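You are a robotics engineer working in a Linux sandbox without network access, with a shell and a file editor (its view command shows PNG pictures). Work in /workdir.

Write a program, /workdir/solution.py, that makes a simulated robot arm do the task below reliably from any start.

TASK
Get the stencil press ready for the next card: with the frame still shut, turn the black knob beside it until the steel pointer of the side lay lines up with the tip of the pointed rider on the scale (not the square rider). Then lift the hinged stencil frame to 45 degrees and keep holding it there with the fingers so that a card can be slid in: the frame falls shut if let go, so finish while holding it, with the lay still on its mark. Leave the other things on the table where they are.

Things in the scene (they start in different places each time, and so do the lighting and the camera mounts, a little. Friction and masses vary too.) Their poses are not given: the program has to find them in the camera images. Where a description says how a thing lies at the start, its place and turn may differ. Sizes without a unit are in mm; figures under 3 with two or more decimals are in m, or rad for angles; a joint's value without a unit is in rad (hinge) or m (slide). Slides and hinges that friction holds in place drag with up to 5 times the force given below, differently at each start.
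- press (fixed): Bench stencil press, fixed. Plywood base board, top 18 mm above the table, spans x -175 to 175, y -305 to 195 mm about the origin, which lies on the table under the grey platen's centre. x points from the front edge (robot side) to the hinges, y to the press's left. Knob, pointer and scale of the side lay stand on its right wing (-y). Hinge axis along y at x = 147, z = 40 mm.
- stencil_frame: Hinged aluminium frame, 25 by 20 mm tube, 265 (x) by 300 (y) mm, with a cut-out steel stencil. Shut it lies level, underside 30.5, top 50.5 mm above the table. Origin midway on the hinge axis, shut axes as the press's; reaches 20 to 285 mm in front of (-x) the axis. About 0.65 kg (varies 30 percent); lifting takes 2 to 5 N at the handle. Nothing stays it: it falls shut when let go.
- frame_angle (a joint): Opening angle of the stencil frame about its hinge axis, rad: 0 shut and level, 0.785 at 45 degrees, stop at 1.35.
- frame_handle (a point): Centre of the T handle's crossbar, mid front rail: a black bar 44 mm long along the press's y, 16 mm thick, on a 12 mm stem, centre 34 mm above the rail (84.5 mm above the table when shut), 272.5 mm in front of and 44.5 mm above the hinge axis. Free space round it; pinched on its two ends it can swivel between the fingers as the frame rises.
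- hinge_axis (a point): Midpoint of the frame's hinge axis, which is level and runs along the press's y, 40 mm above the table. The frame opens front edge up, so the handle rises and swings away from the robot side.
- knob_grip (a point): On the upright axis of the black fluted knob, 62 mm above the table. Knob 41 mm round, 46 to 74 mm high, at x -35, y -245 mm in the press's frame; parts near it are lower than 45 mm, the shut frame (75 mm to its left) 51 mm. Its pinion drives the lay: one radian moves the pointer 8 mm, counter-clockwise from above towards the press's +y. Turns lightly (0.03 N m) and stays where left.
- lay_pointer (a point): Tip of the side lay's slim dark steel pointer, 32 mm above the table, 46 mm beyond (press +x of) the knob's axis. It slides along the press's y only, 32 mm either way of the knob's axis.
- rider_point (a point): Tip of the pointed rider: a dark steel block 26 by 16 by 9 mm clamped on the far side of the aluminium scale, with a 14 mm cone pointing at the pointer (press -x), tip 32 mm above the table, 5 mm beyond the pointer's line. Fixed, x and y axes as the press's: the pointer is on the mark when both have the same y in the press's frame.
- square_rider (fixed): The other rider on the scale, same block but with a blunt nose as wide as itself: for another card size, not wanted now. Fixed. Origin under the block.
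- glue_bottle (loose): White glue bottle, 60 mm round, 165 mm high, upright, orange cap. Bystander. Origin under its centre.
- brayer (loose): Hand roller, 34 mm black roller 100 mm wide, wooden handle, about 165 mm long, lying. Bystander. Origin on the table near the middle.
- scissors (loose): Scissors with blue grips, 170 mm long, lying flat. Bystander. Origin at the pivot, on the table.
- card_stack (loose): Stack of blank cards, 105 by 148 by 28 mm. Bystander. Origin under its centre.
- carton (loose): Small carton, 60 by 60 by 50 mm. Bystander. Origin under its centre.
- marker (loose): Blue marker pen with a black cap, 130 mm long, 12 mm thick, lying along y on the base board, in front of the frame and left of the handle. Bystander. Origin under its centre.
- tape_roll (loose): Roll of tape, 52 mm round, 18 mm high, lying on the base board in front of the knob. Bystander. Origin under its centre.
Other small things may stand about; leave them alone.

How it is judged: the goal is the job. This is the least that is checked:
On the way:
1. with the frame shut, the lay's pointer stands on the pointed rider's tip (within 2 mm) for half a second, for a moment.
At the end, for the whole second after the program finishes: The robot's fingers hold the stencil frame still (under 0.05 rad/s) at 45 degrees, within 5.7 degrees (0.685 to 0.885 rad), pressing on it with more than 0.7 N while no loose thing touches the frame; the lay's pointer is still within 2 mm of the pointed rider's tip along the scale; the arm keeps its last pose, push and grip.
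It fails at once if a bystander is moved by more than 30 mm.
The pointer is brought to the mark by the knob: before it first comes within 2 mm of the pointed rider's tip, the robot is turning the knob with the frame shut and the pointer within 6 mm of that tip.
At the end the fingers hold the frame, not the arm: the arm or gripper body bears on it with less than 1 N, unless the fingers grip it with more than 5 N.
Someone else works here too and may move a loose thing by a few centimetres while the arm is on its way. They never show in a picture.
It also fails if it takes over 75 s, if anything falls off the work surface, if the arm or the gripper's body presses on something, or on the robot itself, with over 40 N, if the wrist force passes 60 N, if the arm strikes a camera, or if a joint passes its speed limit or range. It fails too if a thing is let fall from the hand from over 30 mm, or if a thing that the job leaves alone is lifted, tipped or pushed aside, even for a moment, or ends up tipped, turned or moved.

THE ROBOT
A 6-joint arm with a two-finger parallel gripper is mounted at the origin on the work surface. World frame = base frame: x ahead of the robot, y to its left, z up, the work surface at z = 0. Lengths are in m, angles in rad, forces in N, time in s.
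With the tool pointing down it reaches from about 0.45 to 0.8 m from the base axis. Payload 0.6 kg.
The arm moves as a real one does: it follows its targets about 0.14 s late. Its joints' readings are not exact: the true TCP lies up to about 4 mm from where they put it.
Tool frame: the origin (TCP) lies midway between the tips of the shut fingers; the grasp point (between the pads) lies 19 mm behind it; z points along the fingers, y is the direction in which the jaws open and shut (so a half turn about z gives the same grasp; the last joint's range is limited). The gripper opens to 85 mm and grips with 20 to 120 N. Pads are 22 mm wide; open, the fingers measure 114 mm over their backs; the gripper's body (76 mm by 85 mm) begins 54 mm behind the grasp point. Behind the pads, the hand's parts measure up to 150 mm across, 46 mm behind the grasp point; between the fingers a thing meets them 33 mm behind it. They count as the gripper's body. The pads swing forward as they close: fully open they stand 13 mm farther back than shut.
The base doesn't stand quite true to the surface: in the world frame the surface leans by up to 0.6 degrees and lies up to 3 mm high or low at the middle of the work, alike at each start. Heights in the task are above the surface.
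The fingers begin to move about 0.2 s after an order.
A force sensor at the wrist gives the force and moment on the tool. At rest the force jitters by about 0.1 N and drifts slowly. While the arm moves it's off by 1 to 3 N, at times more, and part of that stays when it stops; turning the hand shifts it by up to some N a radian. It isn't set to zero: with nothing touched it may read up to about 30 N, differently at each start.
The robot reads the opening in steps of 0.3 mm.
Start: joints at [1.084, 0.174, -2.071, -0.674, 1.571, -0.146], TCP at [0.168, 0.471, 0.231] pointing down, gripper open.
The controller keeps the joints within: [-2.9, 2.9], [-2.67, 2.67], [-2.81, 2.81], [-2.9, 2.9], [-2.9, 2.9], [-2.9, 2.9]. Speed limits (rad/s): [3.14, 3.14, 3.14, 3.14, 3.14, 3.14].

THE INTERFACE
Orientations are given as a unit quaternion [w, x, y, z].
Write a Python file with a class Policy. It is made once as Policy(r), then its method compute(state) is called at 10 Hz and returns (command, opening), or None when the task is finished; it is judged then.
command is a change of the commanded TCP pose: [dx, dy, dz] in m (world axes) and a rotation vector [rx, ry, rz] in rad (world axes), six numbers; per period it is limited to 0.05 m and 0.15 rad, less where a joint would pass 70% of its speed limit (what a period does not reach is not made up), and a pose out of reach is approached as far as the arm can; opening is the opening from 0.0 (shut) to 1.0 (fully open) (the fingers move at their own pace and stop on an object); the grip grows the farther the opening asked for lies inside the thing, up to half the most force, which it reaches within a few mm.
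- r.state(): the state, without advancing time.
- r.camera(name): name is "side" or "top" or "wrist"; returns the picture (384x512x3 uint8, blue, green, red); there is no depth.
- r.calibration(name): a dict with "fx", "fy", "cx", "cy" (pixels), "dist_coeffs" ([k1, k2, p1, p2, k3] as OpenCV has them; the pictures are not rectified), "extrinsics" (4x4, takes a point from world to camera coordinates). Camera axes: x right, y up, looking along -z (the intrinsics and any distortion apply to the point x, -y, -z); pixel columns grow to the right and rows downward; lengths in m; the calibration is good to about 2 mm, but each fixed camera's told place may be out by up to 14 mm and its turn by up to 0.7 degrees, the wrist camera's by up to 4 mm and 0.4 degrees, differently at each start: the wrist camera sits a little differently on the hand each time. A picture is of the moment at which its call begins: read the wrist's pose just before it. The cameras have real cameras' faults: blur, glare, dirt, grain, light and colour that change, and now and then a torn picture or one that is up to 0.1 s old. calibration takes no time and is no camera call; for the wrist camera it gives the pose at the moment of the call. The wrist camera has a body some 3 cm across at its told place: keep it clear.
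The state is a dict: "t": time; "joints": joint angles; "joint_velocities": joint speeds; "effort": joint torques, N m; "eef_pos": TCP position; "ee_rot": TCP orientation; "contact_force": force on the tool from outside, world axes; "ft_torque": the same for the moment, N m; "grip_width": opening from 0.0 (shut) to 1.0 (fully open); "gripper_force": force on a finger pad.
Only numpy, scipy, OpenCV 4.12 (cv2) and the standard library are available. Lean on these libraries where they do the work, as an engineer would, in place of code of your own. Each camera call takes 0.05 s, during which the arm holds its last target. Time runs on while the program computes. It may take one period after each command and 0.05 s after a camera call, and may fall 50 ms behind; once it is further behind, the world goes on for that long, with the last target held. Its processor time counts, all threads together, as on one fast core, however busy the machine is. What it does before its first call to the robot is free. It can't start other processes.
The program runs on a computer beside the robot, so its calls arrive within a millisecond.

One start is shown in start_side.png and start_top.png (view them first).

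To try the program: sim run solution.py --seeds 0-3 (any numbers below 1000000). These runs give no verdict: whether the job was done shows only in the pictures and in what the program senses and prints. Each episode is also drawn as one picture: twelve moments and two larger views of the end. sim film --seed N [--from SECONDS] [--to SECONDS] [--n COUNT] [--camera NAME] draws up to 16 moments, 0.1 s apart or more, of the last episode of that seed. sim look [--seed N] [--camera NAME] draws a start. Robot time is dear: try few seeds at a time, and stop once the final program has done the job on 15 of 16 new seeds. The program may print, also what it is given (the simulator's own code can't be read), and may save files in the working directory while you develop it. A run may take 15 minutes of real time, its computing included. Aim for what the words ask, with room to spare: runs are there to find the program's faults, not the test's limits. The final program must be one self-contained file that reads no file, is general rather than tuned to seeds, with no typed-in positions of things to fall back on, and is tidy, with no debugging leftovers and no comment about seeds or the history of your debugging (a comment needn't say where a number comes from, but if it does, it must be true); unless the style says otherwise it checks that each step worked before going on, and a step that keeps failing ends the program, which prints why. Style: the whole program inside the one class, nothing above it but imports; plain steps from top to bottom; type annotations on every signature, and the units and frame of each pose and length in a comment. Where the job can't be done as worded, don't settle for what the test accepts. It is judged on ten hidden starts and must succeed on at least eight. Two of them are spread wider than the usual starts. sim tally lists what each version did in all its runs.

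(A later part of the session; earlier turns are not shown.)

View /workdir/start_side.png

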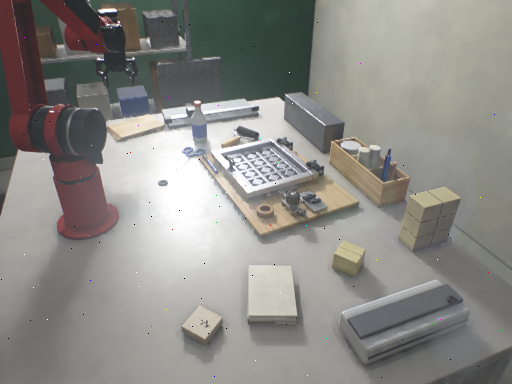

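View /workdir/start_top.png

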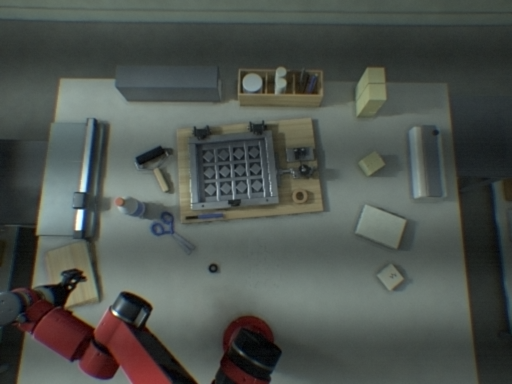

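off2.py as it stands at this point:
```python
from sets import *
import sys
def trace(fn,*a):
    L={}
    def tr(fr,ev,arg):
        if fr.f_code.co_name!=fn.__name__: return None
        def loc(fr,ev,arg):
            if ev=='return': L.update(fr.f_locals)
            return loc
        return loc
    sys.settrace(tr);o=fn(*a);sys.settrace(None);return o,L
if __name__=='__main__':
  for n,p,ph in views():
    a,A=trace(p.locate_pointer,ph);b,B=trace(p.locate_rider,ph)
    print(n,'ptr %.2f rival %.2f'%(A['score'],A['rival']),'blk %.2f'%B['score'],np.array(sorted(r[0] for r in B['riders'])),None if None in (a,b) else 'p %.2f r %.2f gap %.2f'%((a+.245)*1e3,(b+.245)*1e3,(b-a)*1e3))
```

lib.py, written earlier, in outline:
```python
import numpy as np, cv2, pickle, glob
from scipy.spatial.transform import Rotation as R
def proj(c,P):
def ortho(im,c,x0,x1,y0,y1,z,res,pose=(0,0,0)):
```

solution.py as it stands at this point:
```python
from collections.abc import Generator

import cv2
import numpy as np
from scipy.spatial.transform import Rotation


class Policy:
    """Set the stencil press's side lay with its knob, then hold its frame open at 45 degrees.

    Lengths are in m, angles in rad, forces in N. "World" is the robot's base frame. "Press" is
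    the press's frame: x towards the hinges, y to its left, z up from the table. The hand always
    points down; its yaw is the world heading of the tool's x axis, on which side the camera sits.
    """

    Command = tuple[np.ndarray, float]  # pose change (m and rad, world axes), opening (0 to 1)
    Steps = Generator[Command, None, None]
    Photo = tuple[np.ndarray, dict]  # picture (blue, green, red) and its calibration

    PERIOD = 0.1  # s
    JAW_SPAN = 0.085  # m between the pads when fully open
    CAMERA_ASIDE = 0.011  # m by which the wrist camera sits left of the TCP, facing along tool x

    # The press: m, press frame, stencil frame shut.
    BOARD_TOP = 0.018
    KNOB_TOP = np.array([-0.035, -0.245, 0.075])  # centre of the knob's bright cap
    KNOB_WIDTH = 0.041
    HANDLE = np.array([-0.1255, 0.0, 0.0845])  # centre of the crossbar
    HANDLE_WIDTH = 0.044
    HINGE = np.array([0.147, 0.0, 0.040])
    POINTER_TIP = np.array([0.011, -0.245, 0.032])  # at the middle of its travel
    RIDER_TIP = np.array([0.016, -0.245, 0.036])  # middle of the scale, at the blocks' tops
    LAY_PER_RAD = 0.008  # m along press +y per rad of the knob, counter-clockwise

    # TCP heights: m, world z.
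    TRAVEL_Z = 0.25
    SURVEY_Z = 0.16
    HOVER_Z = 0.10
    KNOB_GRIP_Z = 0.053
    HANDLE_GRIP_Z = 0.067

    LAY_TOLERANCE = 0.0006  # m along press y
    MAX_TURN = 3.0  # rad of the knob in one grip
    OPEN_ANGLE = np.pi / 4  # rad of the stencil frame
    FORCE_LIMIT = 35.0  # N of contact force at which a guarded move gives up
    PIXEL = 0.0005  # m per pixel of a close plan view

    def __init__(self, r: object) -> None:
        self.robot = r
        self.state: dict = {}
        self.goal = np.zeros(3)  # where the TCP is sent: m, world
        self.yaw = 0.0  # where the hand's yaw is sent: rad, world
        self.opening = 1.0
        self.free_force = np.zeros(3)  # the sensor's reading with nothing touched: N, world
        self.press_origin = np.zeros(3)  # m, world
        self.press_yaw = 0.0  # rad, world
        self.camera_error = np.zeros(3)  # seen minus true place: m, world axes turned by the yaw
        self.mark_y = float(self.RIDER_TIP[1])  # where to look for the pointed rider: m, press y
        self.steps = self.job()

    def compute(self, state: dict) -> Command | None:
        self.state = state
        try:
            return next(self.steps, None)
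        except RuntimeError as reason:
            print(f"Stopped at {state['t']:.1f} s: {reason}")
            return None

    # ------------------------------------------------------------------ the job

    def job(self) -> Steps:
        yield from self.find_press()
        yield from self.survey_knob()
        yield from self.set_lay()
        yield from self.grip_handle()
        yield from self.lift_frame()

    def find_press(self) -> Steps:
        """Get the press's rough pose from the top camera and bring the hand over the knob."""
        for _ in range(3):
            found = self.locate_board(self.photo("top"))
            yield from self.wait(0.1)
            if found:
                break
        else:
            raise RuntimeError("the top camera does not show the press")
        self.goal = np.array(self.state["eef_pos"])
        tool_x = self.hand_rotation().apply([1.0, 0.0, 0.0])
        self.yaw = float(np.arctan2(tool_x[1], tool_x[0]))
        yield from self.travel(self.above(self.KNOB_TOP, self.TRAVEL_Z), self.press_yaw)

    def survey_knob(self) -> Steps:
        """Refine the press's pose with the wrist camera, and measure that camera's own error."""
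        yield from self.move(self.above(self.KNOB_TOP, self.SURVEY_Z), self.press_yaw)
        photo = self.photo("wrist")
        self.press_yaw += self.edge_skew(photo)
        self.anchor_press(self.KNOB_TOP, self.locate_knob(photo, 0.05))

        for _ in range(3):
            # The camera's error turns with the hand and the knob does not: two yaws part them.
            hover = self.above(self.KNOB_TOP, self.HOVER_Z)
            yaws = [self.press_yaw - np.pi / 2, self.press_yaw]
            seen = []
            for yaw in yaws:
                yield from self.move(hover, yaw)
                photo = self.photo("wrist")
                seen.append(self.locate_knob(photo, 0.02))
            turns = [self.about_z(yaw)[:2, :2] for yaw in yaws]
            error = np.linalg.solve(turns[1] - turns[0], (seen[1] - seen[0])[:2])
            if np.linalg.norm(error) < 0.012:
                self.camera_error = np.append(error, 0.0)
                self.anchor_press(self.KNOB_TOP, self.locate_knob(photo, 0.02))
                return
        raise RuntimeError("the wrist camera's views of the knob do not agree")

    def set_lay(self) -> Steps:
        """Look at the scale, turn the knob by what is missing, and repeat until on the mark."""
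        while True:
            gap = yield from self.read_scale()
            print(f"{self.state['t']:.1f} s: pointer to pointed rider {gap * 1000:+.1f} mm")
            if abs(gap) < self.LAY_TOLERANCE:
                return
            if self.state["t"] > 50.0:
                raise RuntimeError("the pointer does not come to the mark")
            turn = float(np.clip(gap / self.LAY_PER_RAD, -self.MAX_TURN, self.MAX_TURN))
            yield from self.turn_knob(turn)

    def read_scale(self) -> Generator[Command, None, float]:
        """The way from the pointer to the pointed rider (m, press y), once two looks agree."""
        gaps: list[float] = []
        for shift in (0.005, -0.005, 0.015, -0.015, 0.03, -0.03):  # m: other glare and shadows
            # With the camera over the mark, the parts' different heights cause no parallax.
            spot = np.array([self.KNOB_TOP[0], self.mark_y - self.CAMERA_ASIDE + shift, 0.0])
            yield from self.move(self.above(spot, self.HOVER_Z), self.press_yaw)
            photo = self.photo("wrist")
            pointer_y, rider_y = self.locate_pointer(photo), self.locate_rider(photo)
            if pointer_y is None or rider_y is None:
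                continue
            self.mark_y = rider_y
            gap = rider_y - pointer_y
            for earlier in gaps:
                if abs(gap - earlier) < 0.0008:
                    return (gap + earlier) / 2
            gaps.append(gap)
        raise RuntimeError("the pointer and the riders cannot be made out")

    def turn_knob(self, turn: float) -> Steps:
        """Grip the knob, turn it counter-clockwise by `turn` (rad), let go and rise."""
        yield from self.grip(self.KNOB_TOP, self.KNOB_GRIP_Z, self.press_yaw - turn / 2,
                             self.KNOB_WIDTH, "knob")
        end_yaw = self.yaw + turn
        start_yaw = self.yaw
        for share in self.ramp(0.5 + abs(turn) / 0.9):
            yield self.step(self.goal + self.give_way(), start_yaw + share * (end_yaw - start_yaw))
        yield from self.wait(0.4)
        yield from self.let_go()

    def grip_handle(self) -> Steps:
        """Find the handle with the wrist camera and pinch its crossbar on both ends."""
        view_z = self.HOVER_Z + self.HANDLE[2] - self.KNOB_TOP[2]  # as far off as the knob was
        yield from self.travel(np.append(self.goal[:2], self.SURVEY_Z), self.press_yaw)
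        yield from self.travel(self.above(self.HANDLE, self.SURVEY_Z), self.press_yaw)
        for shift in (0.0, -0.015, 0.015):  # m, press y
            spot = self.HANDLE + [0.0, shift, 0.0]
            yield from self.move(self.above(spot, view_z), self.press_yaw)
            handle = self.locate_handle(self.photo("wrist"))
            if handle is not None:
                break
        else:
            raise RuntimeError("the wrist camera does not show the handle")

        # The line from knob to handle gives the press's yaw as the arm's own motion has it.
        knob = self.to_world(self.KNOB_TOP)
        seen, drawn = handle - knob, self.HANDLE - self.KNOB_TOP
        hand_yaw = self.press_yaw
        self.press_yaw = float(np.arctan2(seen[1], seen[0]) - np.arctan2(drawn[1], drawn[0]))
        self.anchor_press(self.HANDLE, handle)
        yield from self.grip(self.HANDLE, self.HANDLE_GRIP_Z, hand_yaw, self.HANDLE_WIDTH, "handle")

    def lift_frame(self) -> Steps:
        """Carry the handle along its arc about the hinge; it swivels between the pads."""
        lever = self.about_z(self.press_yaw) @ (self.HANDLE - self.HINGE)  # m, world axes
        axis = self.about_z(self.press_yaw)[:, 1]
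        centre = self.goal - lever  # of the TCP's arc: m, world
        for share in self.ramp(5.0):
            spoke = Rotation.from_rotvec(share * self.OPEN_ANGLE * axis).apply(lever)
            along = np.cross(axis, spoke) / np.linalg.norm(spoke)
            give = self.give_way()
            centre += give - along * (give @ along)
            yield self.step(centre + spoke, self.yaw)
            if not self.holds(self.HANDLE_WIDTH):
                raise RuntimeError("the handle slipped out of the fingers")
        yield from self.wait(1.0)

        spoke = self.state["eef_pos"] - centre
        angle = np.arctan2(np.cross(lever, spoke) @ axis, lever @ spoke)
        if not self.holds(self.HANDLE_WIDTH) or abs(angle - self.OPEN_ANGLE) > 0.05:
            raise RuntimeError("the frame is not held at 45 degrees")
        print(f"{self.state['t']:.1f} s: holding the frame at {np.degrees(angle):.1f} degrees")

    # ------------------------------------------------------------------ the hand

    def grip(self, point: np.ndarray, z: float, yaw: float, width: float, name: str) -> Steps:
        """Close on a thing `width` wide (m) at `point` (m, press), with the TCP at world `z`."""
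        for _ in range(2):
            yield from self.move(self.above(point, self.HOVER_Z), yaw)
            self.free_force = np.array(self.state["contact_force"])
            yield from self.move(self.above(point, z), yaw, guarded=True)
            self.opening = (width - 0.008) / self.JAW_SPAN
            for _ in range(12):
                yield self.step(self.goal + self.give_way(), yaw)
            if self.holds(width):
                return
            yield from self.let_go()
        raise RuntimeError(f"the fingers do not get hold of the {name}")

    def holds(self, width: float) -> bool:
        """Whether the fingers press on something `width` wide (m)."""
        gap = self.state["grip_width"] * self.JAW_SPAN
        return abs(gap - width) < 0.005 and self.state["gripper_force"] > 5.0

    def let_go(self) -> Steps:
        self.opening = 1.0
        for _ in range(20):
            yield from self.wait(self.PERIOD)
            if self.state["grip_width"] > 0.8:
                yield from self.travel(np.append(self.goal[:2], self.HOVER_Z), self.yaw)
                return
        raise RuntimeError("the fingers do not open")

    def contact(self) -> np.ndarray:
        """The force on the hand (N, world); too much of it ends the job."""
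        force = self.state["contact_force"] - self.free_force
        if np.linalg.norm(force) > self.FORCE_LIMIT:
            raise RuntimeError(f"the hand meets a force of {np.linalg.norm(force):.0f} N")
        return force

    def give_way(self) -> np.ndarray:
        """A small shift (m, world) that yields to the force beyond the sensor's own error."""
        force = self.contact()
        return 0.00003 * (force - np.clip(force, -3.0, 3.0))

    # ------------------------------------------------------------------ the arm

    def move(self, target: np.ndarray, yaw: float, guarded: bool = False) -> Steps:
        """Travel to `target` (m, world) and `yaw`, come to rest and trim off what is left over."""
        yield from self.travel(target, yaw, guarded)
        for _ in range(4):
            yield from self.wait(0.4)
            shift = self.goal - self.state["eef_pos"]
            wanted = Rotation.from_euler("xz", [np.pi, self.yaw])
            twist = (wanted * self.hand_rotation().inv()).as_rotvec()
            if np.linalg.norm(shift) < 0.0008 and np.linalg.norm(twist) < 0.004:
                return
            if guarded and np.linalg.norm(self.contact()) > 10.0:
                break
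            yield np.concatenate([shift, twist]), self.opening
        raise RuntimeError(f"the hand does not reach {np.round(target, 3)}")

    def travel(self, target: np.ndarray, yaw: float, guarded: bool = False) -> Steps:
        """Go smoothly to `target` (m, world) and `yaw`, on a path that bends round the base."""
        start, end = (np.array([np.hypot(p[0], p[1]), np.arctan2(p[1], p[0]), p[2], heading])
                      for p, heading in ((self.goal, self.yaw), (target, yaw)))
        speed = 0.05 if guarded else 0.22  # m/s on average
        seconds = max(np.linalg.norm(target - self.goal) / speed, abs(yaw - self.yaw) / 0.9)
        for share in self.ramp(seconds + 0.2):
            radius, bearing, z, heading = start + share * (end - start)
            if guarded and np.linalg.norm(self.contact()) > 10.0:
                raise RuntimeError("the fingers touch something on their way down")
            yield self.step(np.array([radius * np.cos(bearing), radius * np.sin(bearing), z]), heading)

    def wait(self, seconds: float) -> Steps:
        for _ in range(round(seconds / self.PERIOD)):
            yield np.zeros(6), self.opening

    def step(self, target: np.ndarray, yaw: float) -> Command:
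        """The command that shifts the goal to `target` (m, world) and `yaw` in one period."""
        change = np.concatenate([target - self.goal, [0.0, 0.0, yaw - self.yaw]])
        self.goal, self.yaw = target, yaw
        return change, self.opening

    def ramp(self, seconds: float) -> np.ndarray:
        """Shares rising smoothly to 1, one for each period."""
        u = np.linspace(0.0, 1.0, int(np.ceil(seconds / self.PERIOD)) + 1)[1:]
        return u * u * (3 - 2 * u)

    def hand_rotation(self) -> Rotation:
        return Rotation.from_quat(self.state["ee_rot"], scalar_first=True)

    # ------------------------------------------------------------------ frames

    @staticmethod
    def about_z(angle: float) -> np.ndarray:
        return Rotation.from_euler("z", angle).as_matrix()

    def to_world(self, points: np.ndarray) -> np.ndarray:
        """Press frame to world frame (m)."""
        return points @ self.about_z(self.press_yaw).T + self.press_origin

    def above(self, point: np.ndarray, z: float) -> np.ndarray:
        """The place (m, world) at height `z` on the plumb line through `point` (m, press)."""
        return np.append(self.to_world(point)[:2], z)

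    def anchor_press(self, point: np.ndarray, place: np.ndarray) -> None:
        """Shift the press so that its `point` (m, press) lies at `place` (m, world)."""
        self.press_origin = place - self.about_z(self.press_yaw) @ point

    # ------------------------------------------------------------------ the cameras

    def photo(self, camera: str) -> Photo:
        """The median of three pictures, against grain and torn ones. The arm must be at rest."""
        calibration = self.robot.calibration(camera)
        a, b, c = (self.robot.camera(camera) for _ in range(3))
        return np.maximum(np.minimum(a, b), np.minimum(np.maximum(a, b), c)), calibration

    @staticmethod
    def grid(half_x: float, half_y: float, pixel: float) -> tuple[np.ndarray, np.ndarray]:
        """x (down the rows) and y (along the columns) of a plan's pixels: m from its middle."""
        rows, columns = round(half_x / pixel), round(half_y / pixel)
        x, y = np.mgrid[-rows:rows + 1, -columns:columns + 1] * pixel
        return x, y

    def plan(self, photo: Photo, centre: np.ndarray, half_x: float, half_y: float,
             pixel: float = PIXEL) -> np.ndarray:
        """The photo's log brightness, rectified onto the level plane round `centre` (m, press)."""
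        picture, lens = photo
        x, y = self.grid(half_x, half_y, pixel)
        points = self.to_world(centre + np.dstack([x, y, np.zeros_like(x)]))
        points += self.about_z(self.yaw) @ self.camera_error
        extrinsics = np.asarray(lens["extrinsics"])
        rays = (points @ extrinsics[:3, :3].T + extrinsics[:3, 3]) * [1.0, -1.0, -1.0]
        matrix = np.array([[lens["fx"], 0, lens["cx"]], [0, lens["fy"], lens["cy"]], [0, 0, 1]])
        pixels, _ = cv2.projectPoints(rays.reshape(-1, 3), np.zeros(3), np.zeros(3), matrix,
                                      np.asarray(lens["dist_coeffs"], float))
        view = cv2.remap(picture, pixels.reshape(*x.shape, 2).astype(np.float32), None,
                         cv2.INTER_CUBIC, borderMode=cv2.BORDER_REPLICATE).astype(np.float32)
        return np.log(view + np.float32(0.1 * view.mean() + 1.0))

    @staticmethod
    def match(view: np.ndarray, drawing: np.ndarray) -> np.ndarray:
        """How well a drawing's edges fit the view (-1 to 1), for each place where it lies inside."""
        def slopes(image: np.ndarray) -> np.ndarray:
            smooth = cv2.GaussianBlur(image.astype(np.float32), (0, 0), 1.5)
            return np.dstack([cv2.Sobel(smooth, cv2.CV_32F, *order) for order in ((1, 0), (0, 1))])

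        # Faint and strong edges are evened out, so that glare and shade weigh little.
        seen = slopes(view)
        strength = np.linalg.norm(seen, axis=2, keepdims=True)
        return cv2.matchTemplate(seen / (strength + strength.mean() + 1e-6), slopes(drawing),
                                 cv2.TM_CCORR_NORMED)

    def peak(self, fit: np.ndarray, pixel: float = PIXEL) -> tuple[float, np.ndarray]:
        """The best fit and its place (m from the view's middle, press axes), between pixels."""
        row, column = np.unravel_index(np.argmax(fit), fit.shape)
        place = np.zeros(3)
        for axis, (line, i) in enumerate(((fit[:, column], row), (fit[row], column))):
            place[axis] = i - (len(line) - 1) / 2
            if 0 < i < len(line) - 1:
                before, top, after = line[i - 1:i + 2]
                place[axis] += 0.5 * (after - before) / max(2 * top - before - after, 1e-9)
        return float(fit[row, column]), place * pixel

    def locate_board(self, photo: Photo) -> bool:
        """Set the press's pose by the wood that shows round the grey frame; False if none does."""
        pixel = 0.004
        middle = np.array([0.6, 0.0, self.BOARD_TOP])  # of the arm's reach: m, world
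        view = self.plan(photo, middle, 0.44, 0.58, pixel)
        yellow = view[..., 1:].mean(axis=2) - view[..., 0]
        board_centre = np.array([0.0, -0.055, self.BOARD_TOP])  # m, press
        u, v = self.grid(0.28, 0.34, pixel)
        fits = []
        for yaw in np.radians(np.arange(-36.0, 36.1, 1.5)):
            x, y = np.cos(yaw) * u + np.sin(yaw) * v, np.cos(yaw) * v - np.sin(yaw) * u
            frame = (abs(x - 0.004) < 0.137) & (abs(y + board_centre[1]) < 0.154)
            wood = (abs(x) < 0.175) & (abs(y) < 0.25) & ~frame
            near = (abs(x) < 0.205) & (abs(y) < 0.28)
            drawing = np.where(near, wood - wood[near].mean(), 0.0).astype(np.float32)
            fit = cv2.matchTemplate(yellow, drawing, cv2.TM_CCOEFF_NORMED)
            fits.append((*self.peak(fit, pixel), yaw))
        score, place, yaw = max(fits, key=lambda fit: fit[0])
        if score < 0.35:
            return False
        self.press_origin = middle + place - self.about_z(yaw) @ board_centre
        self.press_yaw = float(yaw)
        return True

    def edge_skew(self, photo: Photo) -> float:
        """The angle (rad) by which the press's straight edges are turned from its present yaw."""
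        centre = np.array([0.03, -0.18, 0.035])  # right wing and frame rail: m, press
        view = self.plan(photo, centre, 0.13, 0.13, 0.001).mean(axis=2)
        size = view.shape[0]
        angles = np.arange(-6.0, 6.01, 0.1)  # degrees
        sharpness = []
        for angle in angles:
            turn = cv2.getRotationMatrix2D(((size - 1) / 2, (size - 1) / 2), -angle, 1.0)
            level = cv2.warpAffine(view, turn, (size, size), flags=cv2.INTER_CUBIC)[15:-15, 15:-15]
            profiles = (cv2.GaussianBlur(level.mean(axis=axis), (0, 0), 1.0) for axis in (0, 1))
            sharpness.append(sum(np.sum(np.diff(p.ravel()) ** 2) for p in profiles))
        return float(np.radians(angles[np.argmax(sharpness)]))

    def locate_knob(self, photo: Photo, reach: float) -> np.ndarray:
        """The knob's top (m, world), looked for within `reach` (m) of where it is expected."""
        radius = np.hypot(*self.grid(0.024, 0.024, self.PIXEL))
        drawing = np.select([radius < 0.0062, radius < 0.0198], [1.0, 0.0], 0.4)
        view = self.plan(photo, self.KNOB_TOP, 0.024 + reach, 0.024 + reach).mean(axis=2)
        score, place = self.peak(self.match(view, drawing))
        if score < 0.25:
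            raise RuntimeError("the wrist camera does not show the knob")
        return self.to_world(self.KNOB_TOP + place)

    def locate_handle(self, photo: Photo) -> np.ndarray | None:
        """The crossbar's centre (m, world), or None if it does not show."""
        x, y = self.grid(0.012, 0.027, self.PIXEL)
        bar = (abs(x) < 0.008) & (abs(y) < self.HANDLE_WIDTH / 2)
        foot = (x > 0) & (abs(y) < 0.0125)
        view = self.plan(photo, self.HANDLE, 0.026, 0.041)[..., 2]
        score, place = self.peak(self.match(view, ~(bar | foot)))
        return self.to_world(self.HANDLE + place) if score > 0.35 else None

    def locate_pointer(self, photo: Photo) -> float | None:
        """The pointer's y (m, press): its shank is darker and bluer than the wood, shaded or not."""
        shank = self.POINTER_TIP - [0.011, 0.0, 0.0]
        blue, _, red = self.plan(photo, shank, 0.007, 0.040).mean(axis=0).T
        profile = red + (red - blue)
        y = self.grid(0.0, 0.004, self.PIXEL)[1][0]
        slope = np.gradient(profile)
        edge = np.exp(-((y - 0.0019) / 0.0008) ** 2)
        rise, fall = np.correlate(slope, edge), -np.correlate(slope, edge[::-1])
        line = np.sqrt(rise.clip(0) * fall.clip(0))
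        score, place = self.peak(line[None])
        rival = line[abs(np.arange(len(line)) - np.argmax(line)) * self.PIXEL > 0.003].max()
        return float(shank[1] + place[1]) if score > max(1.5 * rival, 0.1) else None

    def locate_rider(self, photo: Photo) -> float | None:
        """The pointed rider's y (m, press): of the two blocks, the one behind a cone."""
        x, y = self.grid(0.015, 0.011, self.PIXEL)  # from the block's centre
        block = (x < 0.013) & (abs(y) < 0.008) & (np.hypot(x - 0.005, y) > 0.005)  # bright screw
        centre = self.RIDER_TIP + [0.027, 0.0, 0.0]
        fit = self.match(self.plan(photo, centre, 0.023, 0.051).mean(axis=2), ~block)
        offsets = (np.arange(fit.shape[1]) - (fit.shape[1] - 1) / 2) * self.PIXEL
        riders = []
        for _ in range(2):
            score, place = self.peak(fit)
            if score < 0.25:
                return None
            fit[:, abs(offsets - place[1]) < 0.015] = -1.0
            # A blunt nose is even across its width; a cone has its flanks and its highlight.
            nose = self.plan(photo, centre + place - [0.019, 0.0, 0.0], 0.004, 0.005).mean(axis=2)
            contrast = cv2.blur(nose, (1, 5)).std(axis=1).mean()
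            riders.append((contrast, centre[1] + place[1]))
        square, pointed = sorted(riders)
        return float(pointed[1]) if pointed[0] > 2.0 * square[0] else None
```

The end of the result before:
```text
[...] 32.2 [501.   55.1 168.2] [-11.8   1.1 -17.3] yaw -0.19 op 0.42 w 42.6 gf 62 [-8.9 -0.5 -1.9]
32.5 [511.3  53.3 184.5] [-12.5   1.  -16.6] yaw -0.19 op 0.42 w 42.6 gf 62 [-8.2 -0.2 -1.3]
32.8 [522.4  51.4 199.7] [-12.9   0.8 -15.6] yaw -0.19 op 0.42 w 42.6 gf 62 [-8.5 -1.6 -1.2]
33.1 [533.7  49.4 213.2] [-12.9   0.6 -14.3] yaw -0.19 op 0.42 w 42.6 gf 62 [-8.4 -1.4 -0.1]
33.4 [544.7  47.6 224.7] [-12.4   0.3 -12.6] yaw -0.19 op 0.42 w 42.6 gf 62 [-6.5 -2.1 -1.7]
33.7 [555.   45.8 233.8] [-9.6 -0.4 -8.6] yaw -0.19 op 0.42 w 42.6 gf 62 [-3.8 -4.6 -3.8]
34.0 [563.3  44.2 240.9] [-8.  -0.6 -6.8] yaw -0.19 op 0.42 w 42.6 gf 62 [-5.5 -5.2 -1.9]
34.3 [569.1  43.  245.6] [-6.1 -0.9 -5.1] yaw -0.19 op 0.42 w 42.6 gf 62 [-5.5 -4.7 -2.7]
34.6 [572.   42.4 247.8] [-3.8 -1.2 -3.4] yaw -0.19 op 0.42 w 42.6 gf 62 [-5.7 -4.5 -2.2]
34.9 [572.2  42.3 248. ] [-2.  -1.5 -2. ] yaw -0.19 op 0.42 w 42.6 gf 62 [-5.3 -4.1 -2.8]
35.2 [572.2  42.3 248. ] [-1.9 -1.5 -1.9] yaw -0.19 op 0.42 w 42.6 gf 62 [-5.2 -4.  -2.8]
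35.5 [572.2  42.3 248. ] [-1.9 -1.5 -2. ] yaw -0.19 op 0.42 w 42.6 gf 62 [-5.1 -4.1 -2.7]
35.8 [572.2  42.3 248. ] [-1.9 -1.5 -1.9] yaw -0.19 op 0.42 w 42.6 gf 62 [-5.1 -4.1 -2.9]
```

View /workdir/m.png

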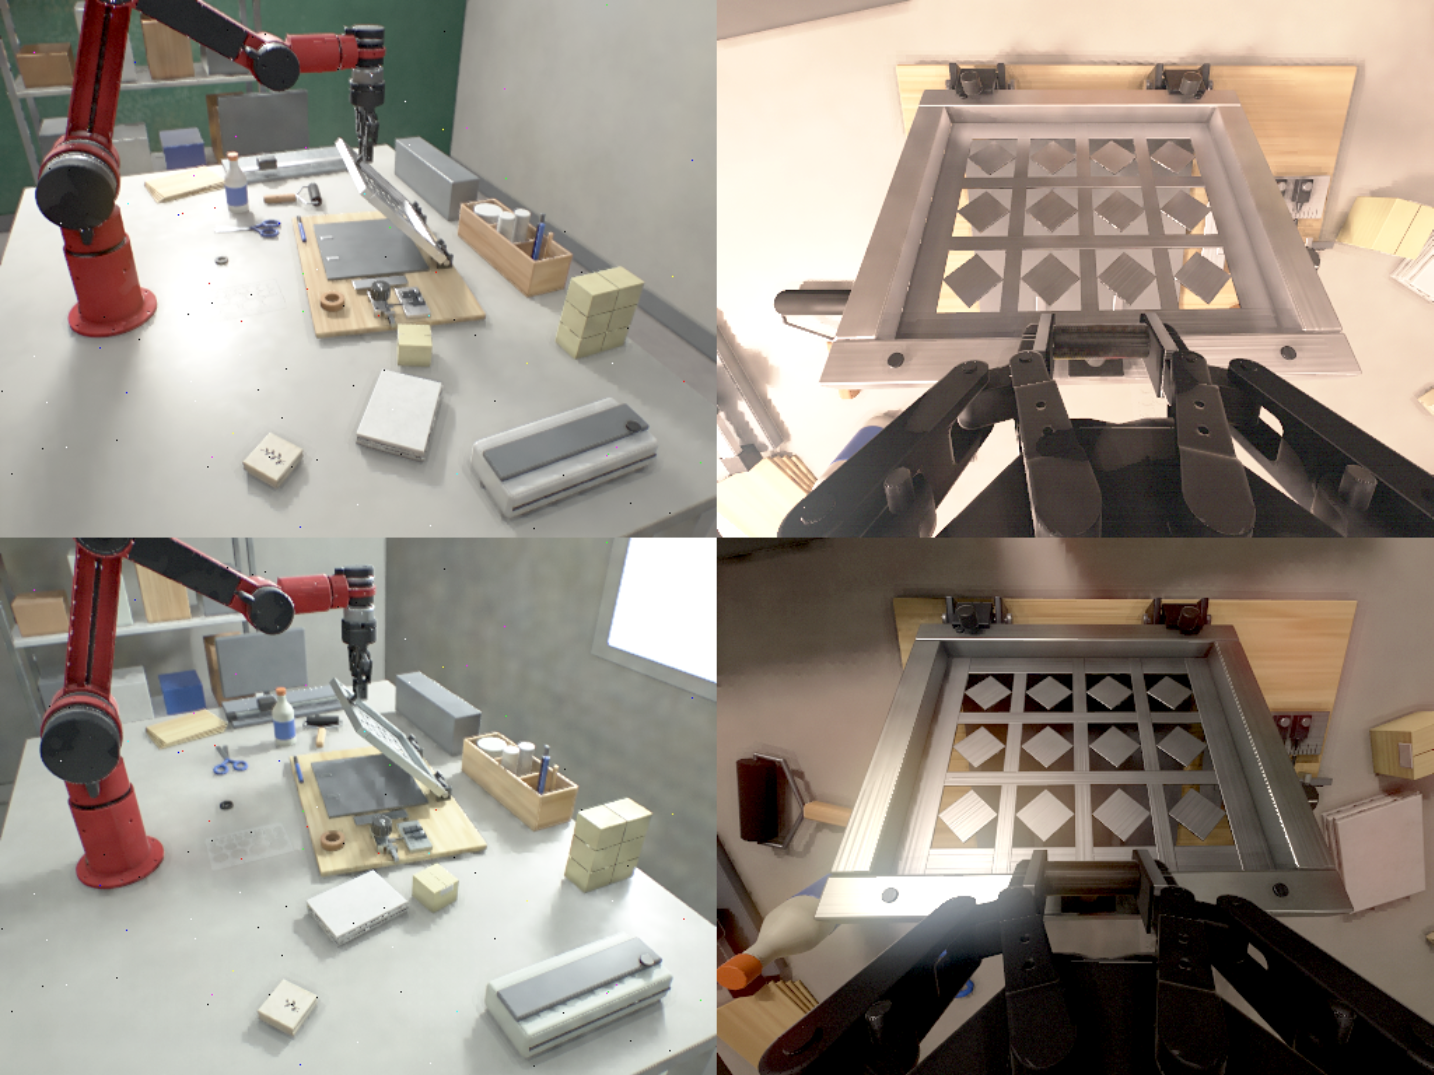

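```bash
cd /workdir; python3 - <<'E'
s=open('solution.py').read()
def rep(a,b):
    global s
    assert a in s,a
    s=s.replace(a,b)
def between(a,b,new):
    global s
    i=s.index(a);j=s.index(b);s=s[:i]+new+s[j:]
rep("KNOB_WIDTH = 0.041","KNOB_WIDTH = 0.038  # between the pads, which sink in among the flutes")
rep("  # between the pads, which sink in among the flutes","  # as the fingers feel it, a little under its size over the flutes")
rep("LAY_TOLERANCE = 0.0006","LAY_TOLERANCE = 0.0008")
rep('''            if self.state["t"] > 50.0:''','''            if self.state["t"] > self.LAST_TURN:''')
rep('''    OPEN_ANGLE =''','''    LAST_TURN = 47.0  # s: a turn begun later leaves no time to lift the frame
    OPEN_ANGLE =''')
rep('''        yield from self.survey_knob()
''','''        yield from self.find_knob()
        yield from self.calibrate_wrist_camera()
''')
between('    def survey_knob','    def set_lay','''    def find_knob(self) -> Steps:
        """Refine the press's pose with the wrist camera."""
        for shift in (0.0, 0.03, -0.03):  # m, press y: other glare and shadows
            spot = self.KNOB_TOP + [0.0, shift, 0.0]
            yield from self.move(self.above(spot, self.SURVEY_Z), self.press_yaw)
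            photo = self.photo("wrist")
            knob = self.locate_knob(photo, 0.05)
            if knob is not None:
                self.anchor_press(self.KNOB_TOP, knob)
                self.press_yaw += self.edge_skew(photo)
                self.anchor_press(self.KNOB_TOP, knob)
                return
        raise RuntimeError("the wrist camera does not show the knob")

    def calibrate_wrist_camera(self) -> Steps:
        """The camera's error turns with the hand and the knob does not: two yaws part them."""
        for swing in (-np.pi / 2, np.pi / 2, -np.pi / 3):
            yaws = [self.press_yaw + swing, self.press_yaw]
            seen = []
            for yaw in yaws:
                yield from self.move(self.above(self.KNOB_TOP, self.HOVER_Z), yaw)
                seen.append(self.locate_knob(self.photo("wrist"), 0.02))
            if seen[0] is None or seen[1] is None:
                continue
            turns = [self.about_z(yaw) for yaw in yaws]
            error = np.linalg.solve((turns[1] - turns[0])[:2, :2], (seen[1] - seen[0])[:2])
            if np.linalg.norm(error) < 0.012:
                self.camera_error = np.append(error, 0.0)
                self.anchor_press(self.KNOB_TOP, seen[1] - turns[1] @ self.camera_error)
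                return
        raise RuntimeError("the wrist camera's views of the knob do not agree")

''')
rep('''reach: float) -> np.ndarray:
        """The knob's top (m, world), looked for within `reach` (m) of where it is expected."""''','''reach: float) -> np.ndarray | None:
        """The knob's top (m, world), or None if it is not within `reach` (m) of its due place."""''')
rep('''        if score < 0.25:
            raise RuntimeError("the wrist camera does not show the knob")
        return self.to_world(self.KNOB_TOP + place)''','''        return self.to_world(self.KNOB_TOP + place) if score > 0.25 else None''')
between('''        for _ in range(4):
            yield from self.wait(0.4)''','    def travel','''        for tolerance in (0.0008, 0.0012, 0.003):  # m: joint friction may leave a little
            yield from self.wait(0.4)
            shift = self.goal - self.state["eef_pos"]
            wanted = Rotation.from_euler("xz", [np.pi, self.yaw])
            twist = (wanted * self.hand_rotation().inv()).as_rotvec()
            if guarded and np.linalg.norm(self.contact()) > self.TOUCH_FORCE:
                break
            if np.linalg.norm(shift) < tolerance and np.linalg.norm(twist) * 0.2 < tolerance:
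                return
            yield np.concatenate([shift, twist]), self.opening
        raise RuntimeError(f"the hand does not reach {np.round(target, 3)}")

''')
rep("np.linalg.norm(self.contact()) > 10.0","np.linalg.norm(self.contact()) > self.TOUCH_FORCE")
rep("    FORCE_LIMIT = 35.0  # N of contact force at which a guarded move gives up","    TOUCH_FORCE = 10.0  # N at which a guarded move gives up\n    FORCE_LIMIT = 35.0  # N at which work with something in the fingers gives up")
rep('''        end_yaw = self.yaw + turn
        start_yaw = self.yaw
''','''        start_yaw = self.yaw
''')
rep("share * (end_yaw - start_yaw)","share * turn")
open('solution.py','w').write(s)
E
cat solution.py dev_tail.py > dev.py; sim run dev.py --seeds 4-9
cat > chk.py <<'E'
from off2 import *
n=int(sys.argv[1]);T=[];W=[]
for f in sorted(glob.glob('d/r_*'))[-n:]:
    d=pickle.load(open(f,'rb'));print(f,'maxF %.0f'%max(np.linalg.norm(s['f']) for s in d['log'] if s['gripper_force']>0),'q',np.abs([s['joints'] for s in d['log']]).max(0).round(2));last=None
    for s in d['shots'][:-2]:
        p=solution.Policy(None);p.press_origin=s['origin'];p.press_yaw=s['pyaw'];p.yaw=s['yaw'];p.camera_error=s['err'];ph=s['photo']
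        if s['cam']=='top': o,L=trace(p.locate_board,ph);print('  board %.2f'%L['score'],end='')
        elif not s['err'].any():
            o,L=trace(p.locate_knob,ph,.05);fit=p.match(L['view'],L['drawing']);l=cv2.minMaxLoc(fit)[3];cv2.circle(fit,l,12,-1,-1)
            print(' | knob %.2f/%.2f'%(L['score'],fit.max()),(L['place'][:2]*1e3).round(1),end='')
        elif abs(s['goal'][2]-.1)<.002:
            a,A=trace(p.locate_pointer,ph);b,B=trace(p.locate_rider,ph);last=(p,ph)
            print('\n   ptr %.2f/%.2f'%(A['score'],A['rival']),'blk %.2f'%B['score'],np.array(sorted(r[0] for r in B['riders'])).round(2),None if None in (a,b) else 'p %.1f r %.1f gap %.2f'%((a+.245)*1e3,(b+.245)*1e3,(b-a)*1e3),end='')
        else:
            o,L=trace(p.locate_handle,ph);print('\n   handle %.2f'%L['score'],(L['place'][:2]*1e3).round(1))
    if last: T.append(tile(*last,f[-10:-4]));T.append(cv2.resize(gam(d['shots'][-1]['photo'][0])[:,26:486],T[0].shape[1::-1]))
sheet(T,4)
E
python3 chk.py 6
```

View /workdir/m.png

```text
seed 4: ran (37.83 s, 0.17 s of it while the program computed)
  peaks (forces smoothed over 0.04 s; joint_speed as a share of its limit): {'wrist_N': 11.64, 'joint_speed': 0.38}
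  printed:
    13.1 s: pointer to pointed rider -11.3 mm
    23.2 s: pointer to pointed rider -0.1 mm
    36.2 s: holding the frame at 44.2 degrees
    cam err [3.9 1.6 0. ] press [0.59  0.011 0.   ] -0.141
seed 5: ran (38.97 s, 0.22 s of it while the program computed)
  peaks (forces smoothed over 0.04 s; joint_speed as a share of its limit): {'wrist_N': 13.6, 'joint_speed': 0.38}
  printed:
    13.3 s: pointer to pointed rider +15.3 mm
    24.6 s: pointer to pointed rider +0.3 mm
    37.4 s: holding the frame at 44.2 degrees
    cam err [5.1 0.5 0. ] press [ 0.572 -0.001 -0.   ] -0.067
seed 6: ran (37.78 s, 0.23 s of it while the program computed)
  peaks (forces smoothed over 0.04 s; joint_speed as a share of its limit): {'wrist_N': 11.88, 'joint_speed': 0.38}
  printed:
    13.0 s: pointer to pointed rider +11.7 mm
    23.4 s: pointer to pointed rider -0.2 mm
    36.2 s: holding the frame at 44.3 degrees
    cam err [0.4 0.  0. ] press [ 0.557  0.07  -0.   ] -0.034
seed 7: ran (37.13 s, 0.18 s of it while the program computed)
  peaks (forces smoothed over 0.04 s; joint_speed as a share of its limit): {'wrist_N': 11.09, 'joint_speed': 0.38}
  printed:
    12.8 s: pointer to pointed rider -10.0 mm
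    22.5 s: pointer to pointed rider +0.1 mm
    35.5 s: holding the frame at 44.5 degrees
    cam err [1.  2.5 0. ] press [ 0.56   0.067 -0.   ] -0.09
seed 8: ran (39.14 s, 0.19 s of it while the program computed)
  peaks (forces smoothed over 0.04 s; joint_speed as a share of its limit): {'wrist_N': 16.23, 'joint_speed': 0.38}
  printed:
    12.9 s: pointer to pointed rider -16.2 mm
    24.5 s: pointer to pointed rider -0.1 mm
    37.5 s: holding the frame at 43.2 degrees
    cam err [0.3 2.5 0. ] press [0.544 0.079 0.   ] -0.034
seed 9: ran (38.83 s, 0.18 s of it while the program computed)
  peaks (forces smoothed over 0.04 s; joint_speed as a share of its limit): {'wrist_N': 11.53, 'joint_speed': 0.37}
  printed:
    12.9 s: pointer to pointed rider -13.5 mm
    23.7 s: pointer to pointed rider +0.1 mm
    37.2 s: holding the frame at 44.6 degrees
    cam err [ 1.3 -0.3  0. ] press [0.556 0.104 0.   ] 0.111
seed 4 drawn, picture: /workdir/pics/film_13_4.png
seed 5 drawn, picture: /workdir/pics/film_13_5.png
seed 6 drawn, picture: /workdir/pics/film_13_6.png
seed 7 drawn, picture: /workdir/pics/film_13_7.png
seed 8 drawn, picture: /workdir/pics/film_13_8.png
seed 9 drawn, picture: /workdir/pics/film_13_9.png
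6 run
d/r_1799221948.277.pkl maxF 12 q [1.08 0.76 2.37 1.41 1.57 1.2 ]
  board 0.67 | knob 0.43/0.23 [17.4  3.2] | knob 0.42/0.24 [-0.2 -5.8] | knob 0.41/0.21 [ 2.1 -0.3]
   ptr 1.07/0.12 blk 0.64 [0.02 0.39] p -0.2 r -11.6 gap -11.41
   ptr 0.86/0.10 blk 0.60 [0.01 0.41] p -0.7 r -11.9 gap -11.27
   ptr 0.90/0.09 blk 0.66 [0.01 0.44] p -11.4 r -11.7 gap -0.22
   ptr 0.82/0.09 blk 0.60 [0.01 0.41] p -11.8 r -11.8 gap -0.07
   handle 0.66 [-5.2 -2. ]
d/r_1799221948.377.pkl maxF 15 q [1.08 0.77 2.44 1.47 1.57 1.43]
  board 0.66 | knob 0.43/0.23 [10.6  2.9] | knob 0.45/0.25 [-3.3 -5.9] | knob 0.40/0.20 [ 1.4 -0.2]
   ptr 1.37/0.06 blk 0.76 [0.09 0.92] p -2.4 r 12.9 gap 15.27
   ptr 1.70/0.07 blk 0.78 [0.1  0.87] p -2.4 r 13.0 gap 15.40
   ptr 1.56/0.03 blk 0.78 [0.1  0.88] p 12.8 r 13.1 gap 0.28
   ptr 1.70/0.05 blk 0.78 [0.12 0.9 ] p 12.7 r 12.9 gap 0.22
   handle 0.57 [-6.1 -2.4]
d/r_1799221948.524.pkl maxF 14 q [1.08 0.73 2.47 1.5  1.57 1.17]
  board 0.68 | knob 0.44/0.22 [0.5 6.1] | knob 0.44/0.23 [ 0.3 -0.9] | knob 0.42/0.24 [ 0.7 -0.6]
   ptr 0.24/0.08 blk 0.74 [0.01 0.51] p 4.1 r 15.6 gap 11.54
   ptr 0.42/0.05 blk 0.76 [0.02 0.45] p 3.8 r 15.6 gap 11.79
   ptr 0.25/0.05 blk 0.74 [0.02 0.55] p 15.7 r 15.6 gap -0.13
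   ptr 0.19/0.09 blk 0.75 [0.02 0.47] p 15.8 r 15.5 gap -0.26
   handle 0.59 [-5.6 -2.3]
d/r_1799221948.665.pkl maxF 13 q [1.08 0.72 2.45 1.48 1.57 1.22]
  board 0.68 | knob 0.47/0.21 [5.3 5.2] | knob 0.44/0.27 [ 2.4 -3.7] | knob 0.45/0.21 [ 0.9 -0.2]
   ptr 1.18/0.05 blk 0.73 [0.02 0.46] p -1.9 r -11.9 gap -10.04
   ptr 1.21/0.09 blk 0.70 [0.01 0.55] p -2.0 r -11.9 gap -9.92
   ptr 1.17/0.07 blk 0.73 [0.02 0.5 ] p -11.9 r -11.8 gap 0.13
   ptr 1.20/0.09 blk 0.70 [0.01 0.53] p -12.0 r -11.9 gap 0.05
   handle 0.65 [-4.9 -2. ]
d/r_1799221990.433.pkl maxF 17 q [1.08 0.71 2.51 1.53 1.57 1.41]
  board 0.73 | knob 0.46/0.19 [ 0.2 11.7] | knob 0.43/0.27 [ 3.  -2.8] | knob 0.44/0.22 [0.7 0.1]
   ptr 1.10/0.07 blk 0.80 [0.01 0.52] p 0.6 r -15.7 gap -16.23
   ptr 1.08/0.08 blk 0.76 [0.02 0.56] p 0.5 r -15.8 gap -16.26
   ptr 0.93/0.07 blk 0.80 [0.01 0.55] p -15.6 r -15.7 gap -0.04
   ptr 0.94/0.10 blk 0.77 [0.02 0.56] p -15.6 r -15.8 gap -0.13
   handle 0.62 [-6.1 -2.4]
d/r_1799221990.649.pkl maxF 12 q [1.08 0.76 2.46 1.49 1.57 1.32]
  board 0.69 | knob 0.44/0.20 [-6.3 -2. ] | knob 0.47/0.25 [-1.4 -1.3] | knob 0.41/0.22 [ 0.2 -0.4]
   ptr 1.23/0.09 blk 0.79 [0.01 0.35] p -4.2 r -17.8 gap -13.59
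   ptr 1.27/0.06 blk 0.73 [0.05 0.39] p -4.2 r -17.6 gap -13.39
   ptr 1.30/0.08 blk 0.76 [0.01 0.36] p -17.7 r -17.7 gap -0.07
   ptr 1.00/0.07 blk 0.72 [0.05 0.42] p -17.8 r -17.6 gap 0.18
   handle 0.57 [-4.8 -2. ]
```

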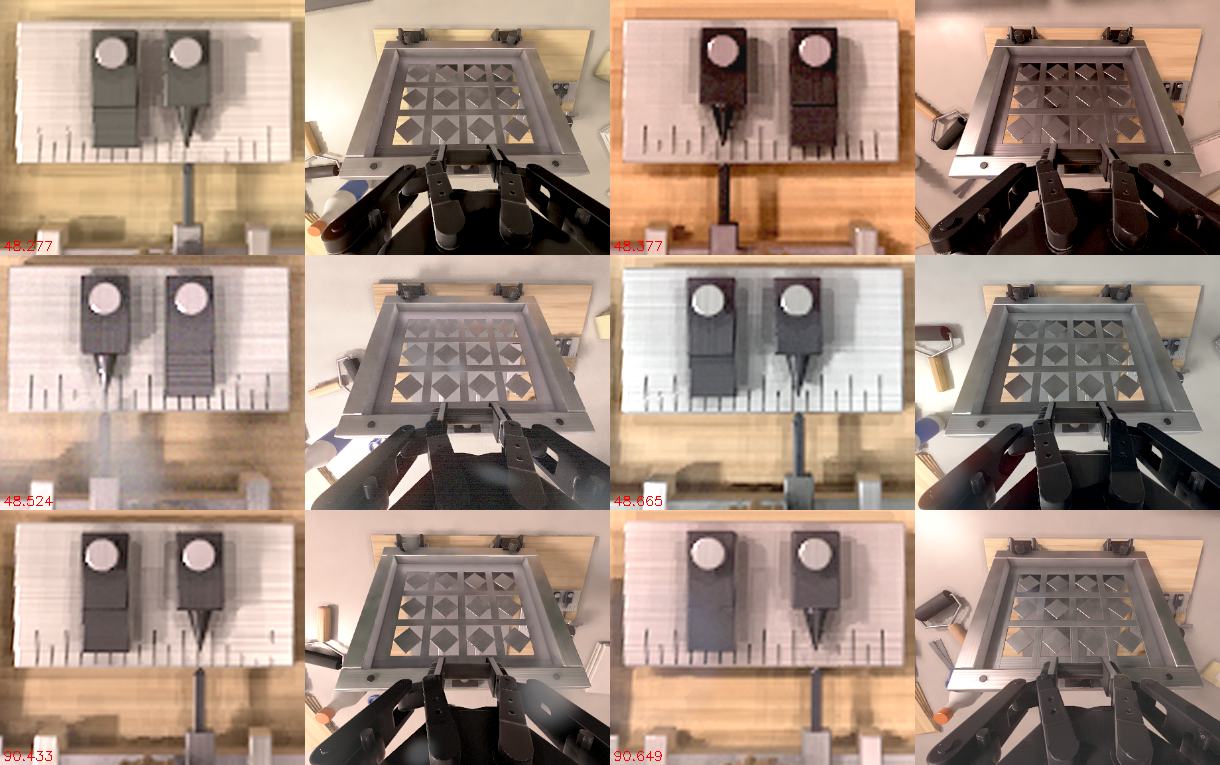

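```bash
cd /workdir; python3 - <<'E'
from lib import *
d=pickle.load(open(sorted(glob.glob('d/r_*'))[-2],'rb'))
for s in d['log'][-66::2]:
    e=(R.from_quat(s['ee_rot'],scalar_first=True)*R.from_euler('xz',[np.pi,s['yaw']]).inv()).as_rotvec()
    print('%.1f'%s['t'],np.round(s['goal']*1e3,1),np.round((s['eef_pos']-s['goal'])*1e3,1),e.round(3),s['joints'].round(3),s['f'].round(1))
E
```

```text
31.0 [419.   83.3  67.1] [-0.5  0.5 -0.5] [0.002 0.001 0.001] [ 0.026  0.6   -2.506 -1.534  1.573  0.084] [-3.5  1.   5.6]
31.2 [419.   83.3  67.3] [-0.5  0.5 -0.7] [0.002 0.001 0.001] [ 0.026  0.6   -2.506 -1.534  1.573  0.084] [-3.8  0.8  6. ]
31.4 [418.9  83.3  67.5] [-0.4  0.5 -0.8] [0.002 0.001 0.001] [ 0.026  0.6   -2.505 -1.534  1.573  0.084] [-3.8  0.8  6. ]
31.6 [419.1  83.3  68.5] [-0.6  0.5 -1.8] [0.002 0.001 0.001] [ 0.026  0.6   -2.505 -1.533  1.573  0.084] [-1.   1.2  3.1]
31.8 [419.7  83.3  71.3] [-1.2  0.5 -4.2] [0.002 0.003 0.001] [ 0.026  0.596 -2.504 -1.527  1.573  0.084] [ 6.2  2.2 -5.4]
32.0 [420.8  83.2  75.9] [-1.9  0.5 -6.3] [0.002 0.003 0.   ] [ 0.026  0.584 -2.502 -1.512  1.573  0.084] [ 6.7  1.7 -6.2]
32.2 [422.3  83.2  82. ] [-2.8  0.5 -8.4] [0.002 0.004 0.   ] [ 0.026  0.564 -2.498 -1.487  1.572  0.084] [ 7.6  1.1 -6.7]
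32.4 [424.4  83.1  89.4] [ -3.8   0.4 -10.3] [0.001 0.006 0.   ] [ 0.026  0.538 -2.491 -1.453  1.572  0.084] [ 8.   0.5 -8.3]
32.6 [427.1  83.1  97.9] [ -5.1   0.4 -12.1] [0.001 0.007 0.   ] [ 0.025  0.507 -2.482 -1.411  1.572  0.084] [ 7.8  1.4 -8.9]
32.8 [430.4  83.  107.3] [ -6.4   0.3 -13.7] [0.    0.009 0.   ] [ 0.025  0.472 -2.47  -1.363  1.571  0.083] [ 7.5  0.3 -9.3]
33.0 [434.2  82.8 117.6] [ -7.9   0.2 -15.2] [0.    0.011 0.   ] [ 0.025  0.435 -2.455 -1.308  1.571  0.083] [ 6.6  0.6 -8.6]
33.2 [438.7  82.7 128.3] [ -9.5   0.1 -16.5] [-0.     0.013  0.   ] [ 0.024  0.398 -2.435 -1.25   1.571  0.082] [ 5.2  0.4 -9. ]
33.4 [443.8  82.5 139.5] [-11.    0.  -17.6] [-0.001  0.015  0.   ] [ 0.024  0.361 -2.413 -1.188  1.57   0.082] [ 3.   0.1 -9. ]
33.6 [449.6  82.3 150.7] [-12.6  -0.1 -18.6] [-0.001  0.017  0.   ] [ 0.023  0.328 -2.386 -1.125  1.57   0.081] [ 1.4 -0.7 -7.7]
33.8 [456.   82.1 162. ] [-14.4  -0.2 -19.5] [-0.002  0.02   0.   ] [ 0.022  0.298 -2.356 -1.063  1.569  0.081] [-1.6 -1.3 -6.6]
34.0 [462.7  81.9 173.1] [-15.8  -0.3 -20.2] [-0.003  0.022  0.   ] [ 0.022  0.272 -2.323 -1.002  1.569  0.08 ] [-9.8 -2.5 -2.8]
34.2 [469.6  81.6 184. ] [-16.5  -0.5 -20.3] [-0.004  0.023  0.   ] [ 0.021  0.25  -2.287 -0.943  1.568  0.079] [-13.   -2.9  -0.8]
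34.4 [476.8  81.3 194.5] [-16.7  -0.6 -19.8] [-0.004  0.023  0.   ] [ 0.02   0.233 -2.249 -0.887  1.567  0.078] [-15.7  -3.4   2.8]
34.6 [484.2  81.  204.3] [-16.5  -0.8 -18.8] [-0.005  0.022  0.   ] [ 0.019  0.22  -2.209 -0.836  1.567  0.077] [-14.4  -3.5   2.1]
34.8 [491.6  80.7 213.3] [-16.   -0.9 -17.6] [-0.005  0.021  0.   ] [ 0.018  0.212 -2.169 -0.789  1.566  0.076] [-14.4  -3.5   3.7]
35.0 [499.   80.3 221.4] [-15.5  -1.1 -16.4] [-0.005  0.02  -0.   ] [ 0.016  0.208 -2.129 -0.747  1.566  0.075] [-12.3  -4.1   2. ]
35.2 [506.   80.  228.5] [-14.9  -1.2 -15.1] [-0.005  0.019 -0.   ] [ 0.015  0.208 -2.09  -0.708  1.566  0.074] [-10.7  -4.1   1.1]
35.4 [512.7  79.7 234.5] [-14.1  -1.3 -13.6] [-0.005  0.018 -0.001] [ 0.014  0.21  -2.054 -0.675  1.566  0.073] [-5.  -4.1 -3.2]
35.6 [518.5  79.4 239.4] [-13.1  -1.4 -12.2] [-0.005  0.017 -0.001] [ 0.013  0.214 -2.021 -0.646  1.566  0.073] [-7.  -4.3 -1.1]
35.8 [523.3  79.2 243.4] [-11.7  -1.5 -10.8] [-0.005  0.016 -0.001] [ 0.013  0.218 -1.992 -0.623  1.566  0.072] [-7.4 -4.6 -0.5]
36.0 [526.9  79.  246.4] [-10.2  -1.6  -9.5] [-0.005  0.016 -0.001] [ 0.012  0.223 -1.967 -0.603  1.566  0.071] [-8.  -4.2  0.4]
36.2 [529.2  78.8 248.3] [-8.6 -1.6 -8.2] [-0.005  0.016 -0.001] [ 0.012  0.227 -1.948 -0.589  1.566  0.071] [-7.3 -4.5 -0.1]
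36.4 [529.9  78.7 249. ] [-6.8 -1.7 -7. ] [-0.005  0.016 -0.001] [ 0.011  0.23  -1.936 -0.579  1.566  0.07 ] [-7.1 -4.2 -0.6]
36.6 [529.9  78.7 249. ] [-6.  -1.7 -6.3] [-0.005  0.017 -0.001] [ 0.011  0.231 -1.931 -0.575  1.566  0.07 ] [-6.9 -3.8 -0.9]
36.8 [529.9  78.7 249. ] [-5.9 -1.7 -6.2] [-0.005  0.017 -0.001] [ 0.011  0.231 -1.931 -0.574  1.566  0.07 ] [-7.  -4.  -0.9]
37.0 [529.9  78.7 249. ] [-5.9 -1.7 -6.2] [-0.005  0.017 -0.001] [ 0.011  0.231 -1.931 -0.574  1.566  0.07 ] [-6.9 -3.9 -0.9]
37.2 [529.9  78.7 249. ] [-5.9 -1.7 -6.3] [-0.005  0.017 -0.001] [ 0.011  0.231 -1.931 -0.574  1.566  0.07 ] [-6.9 -3.9 -0.9]
37.4 [529.9  78.7 249. ] [-5.9 -1.7 -6.2] [-0.005  0.017 -0.001] [ 0.011  0.231 -1.931 -0.574  1.566  0.07 ] [-6.9 -3.7 -0.9]
```

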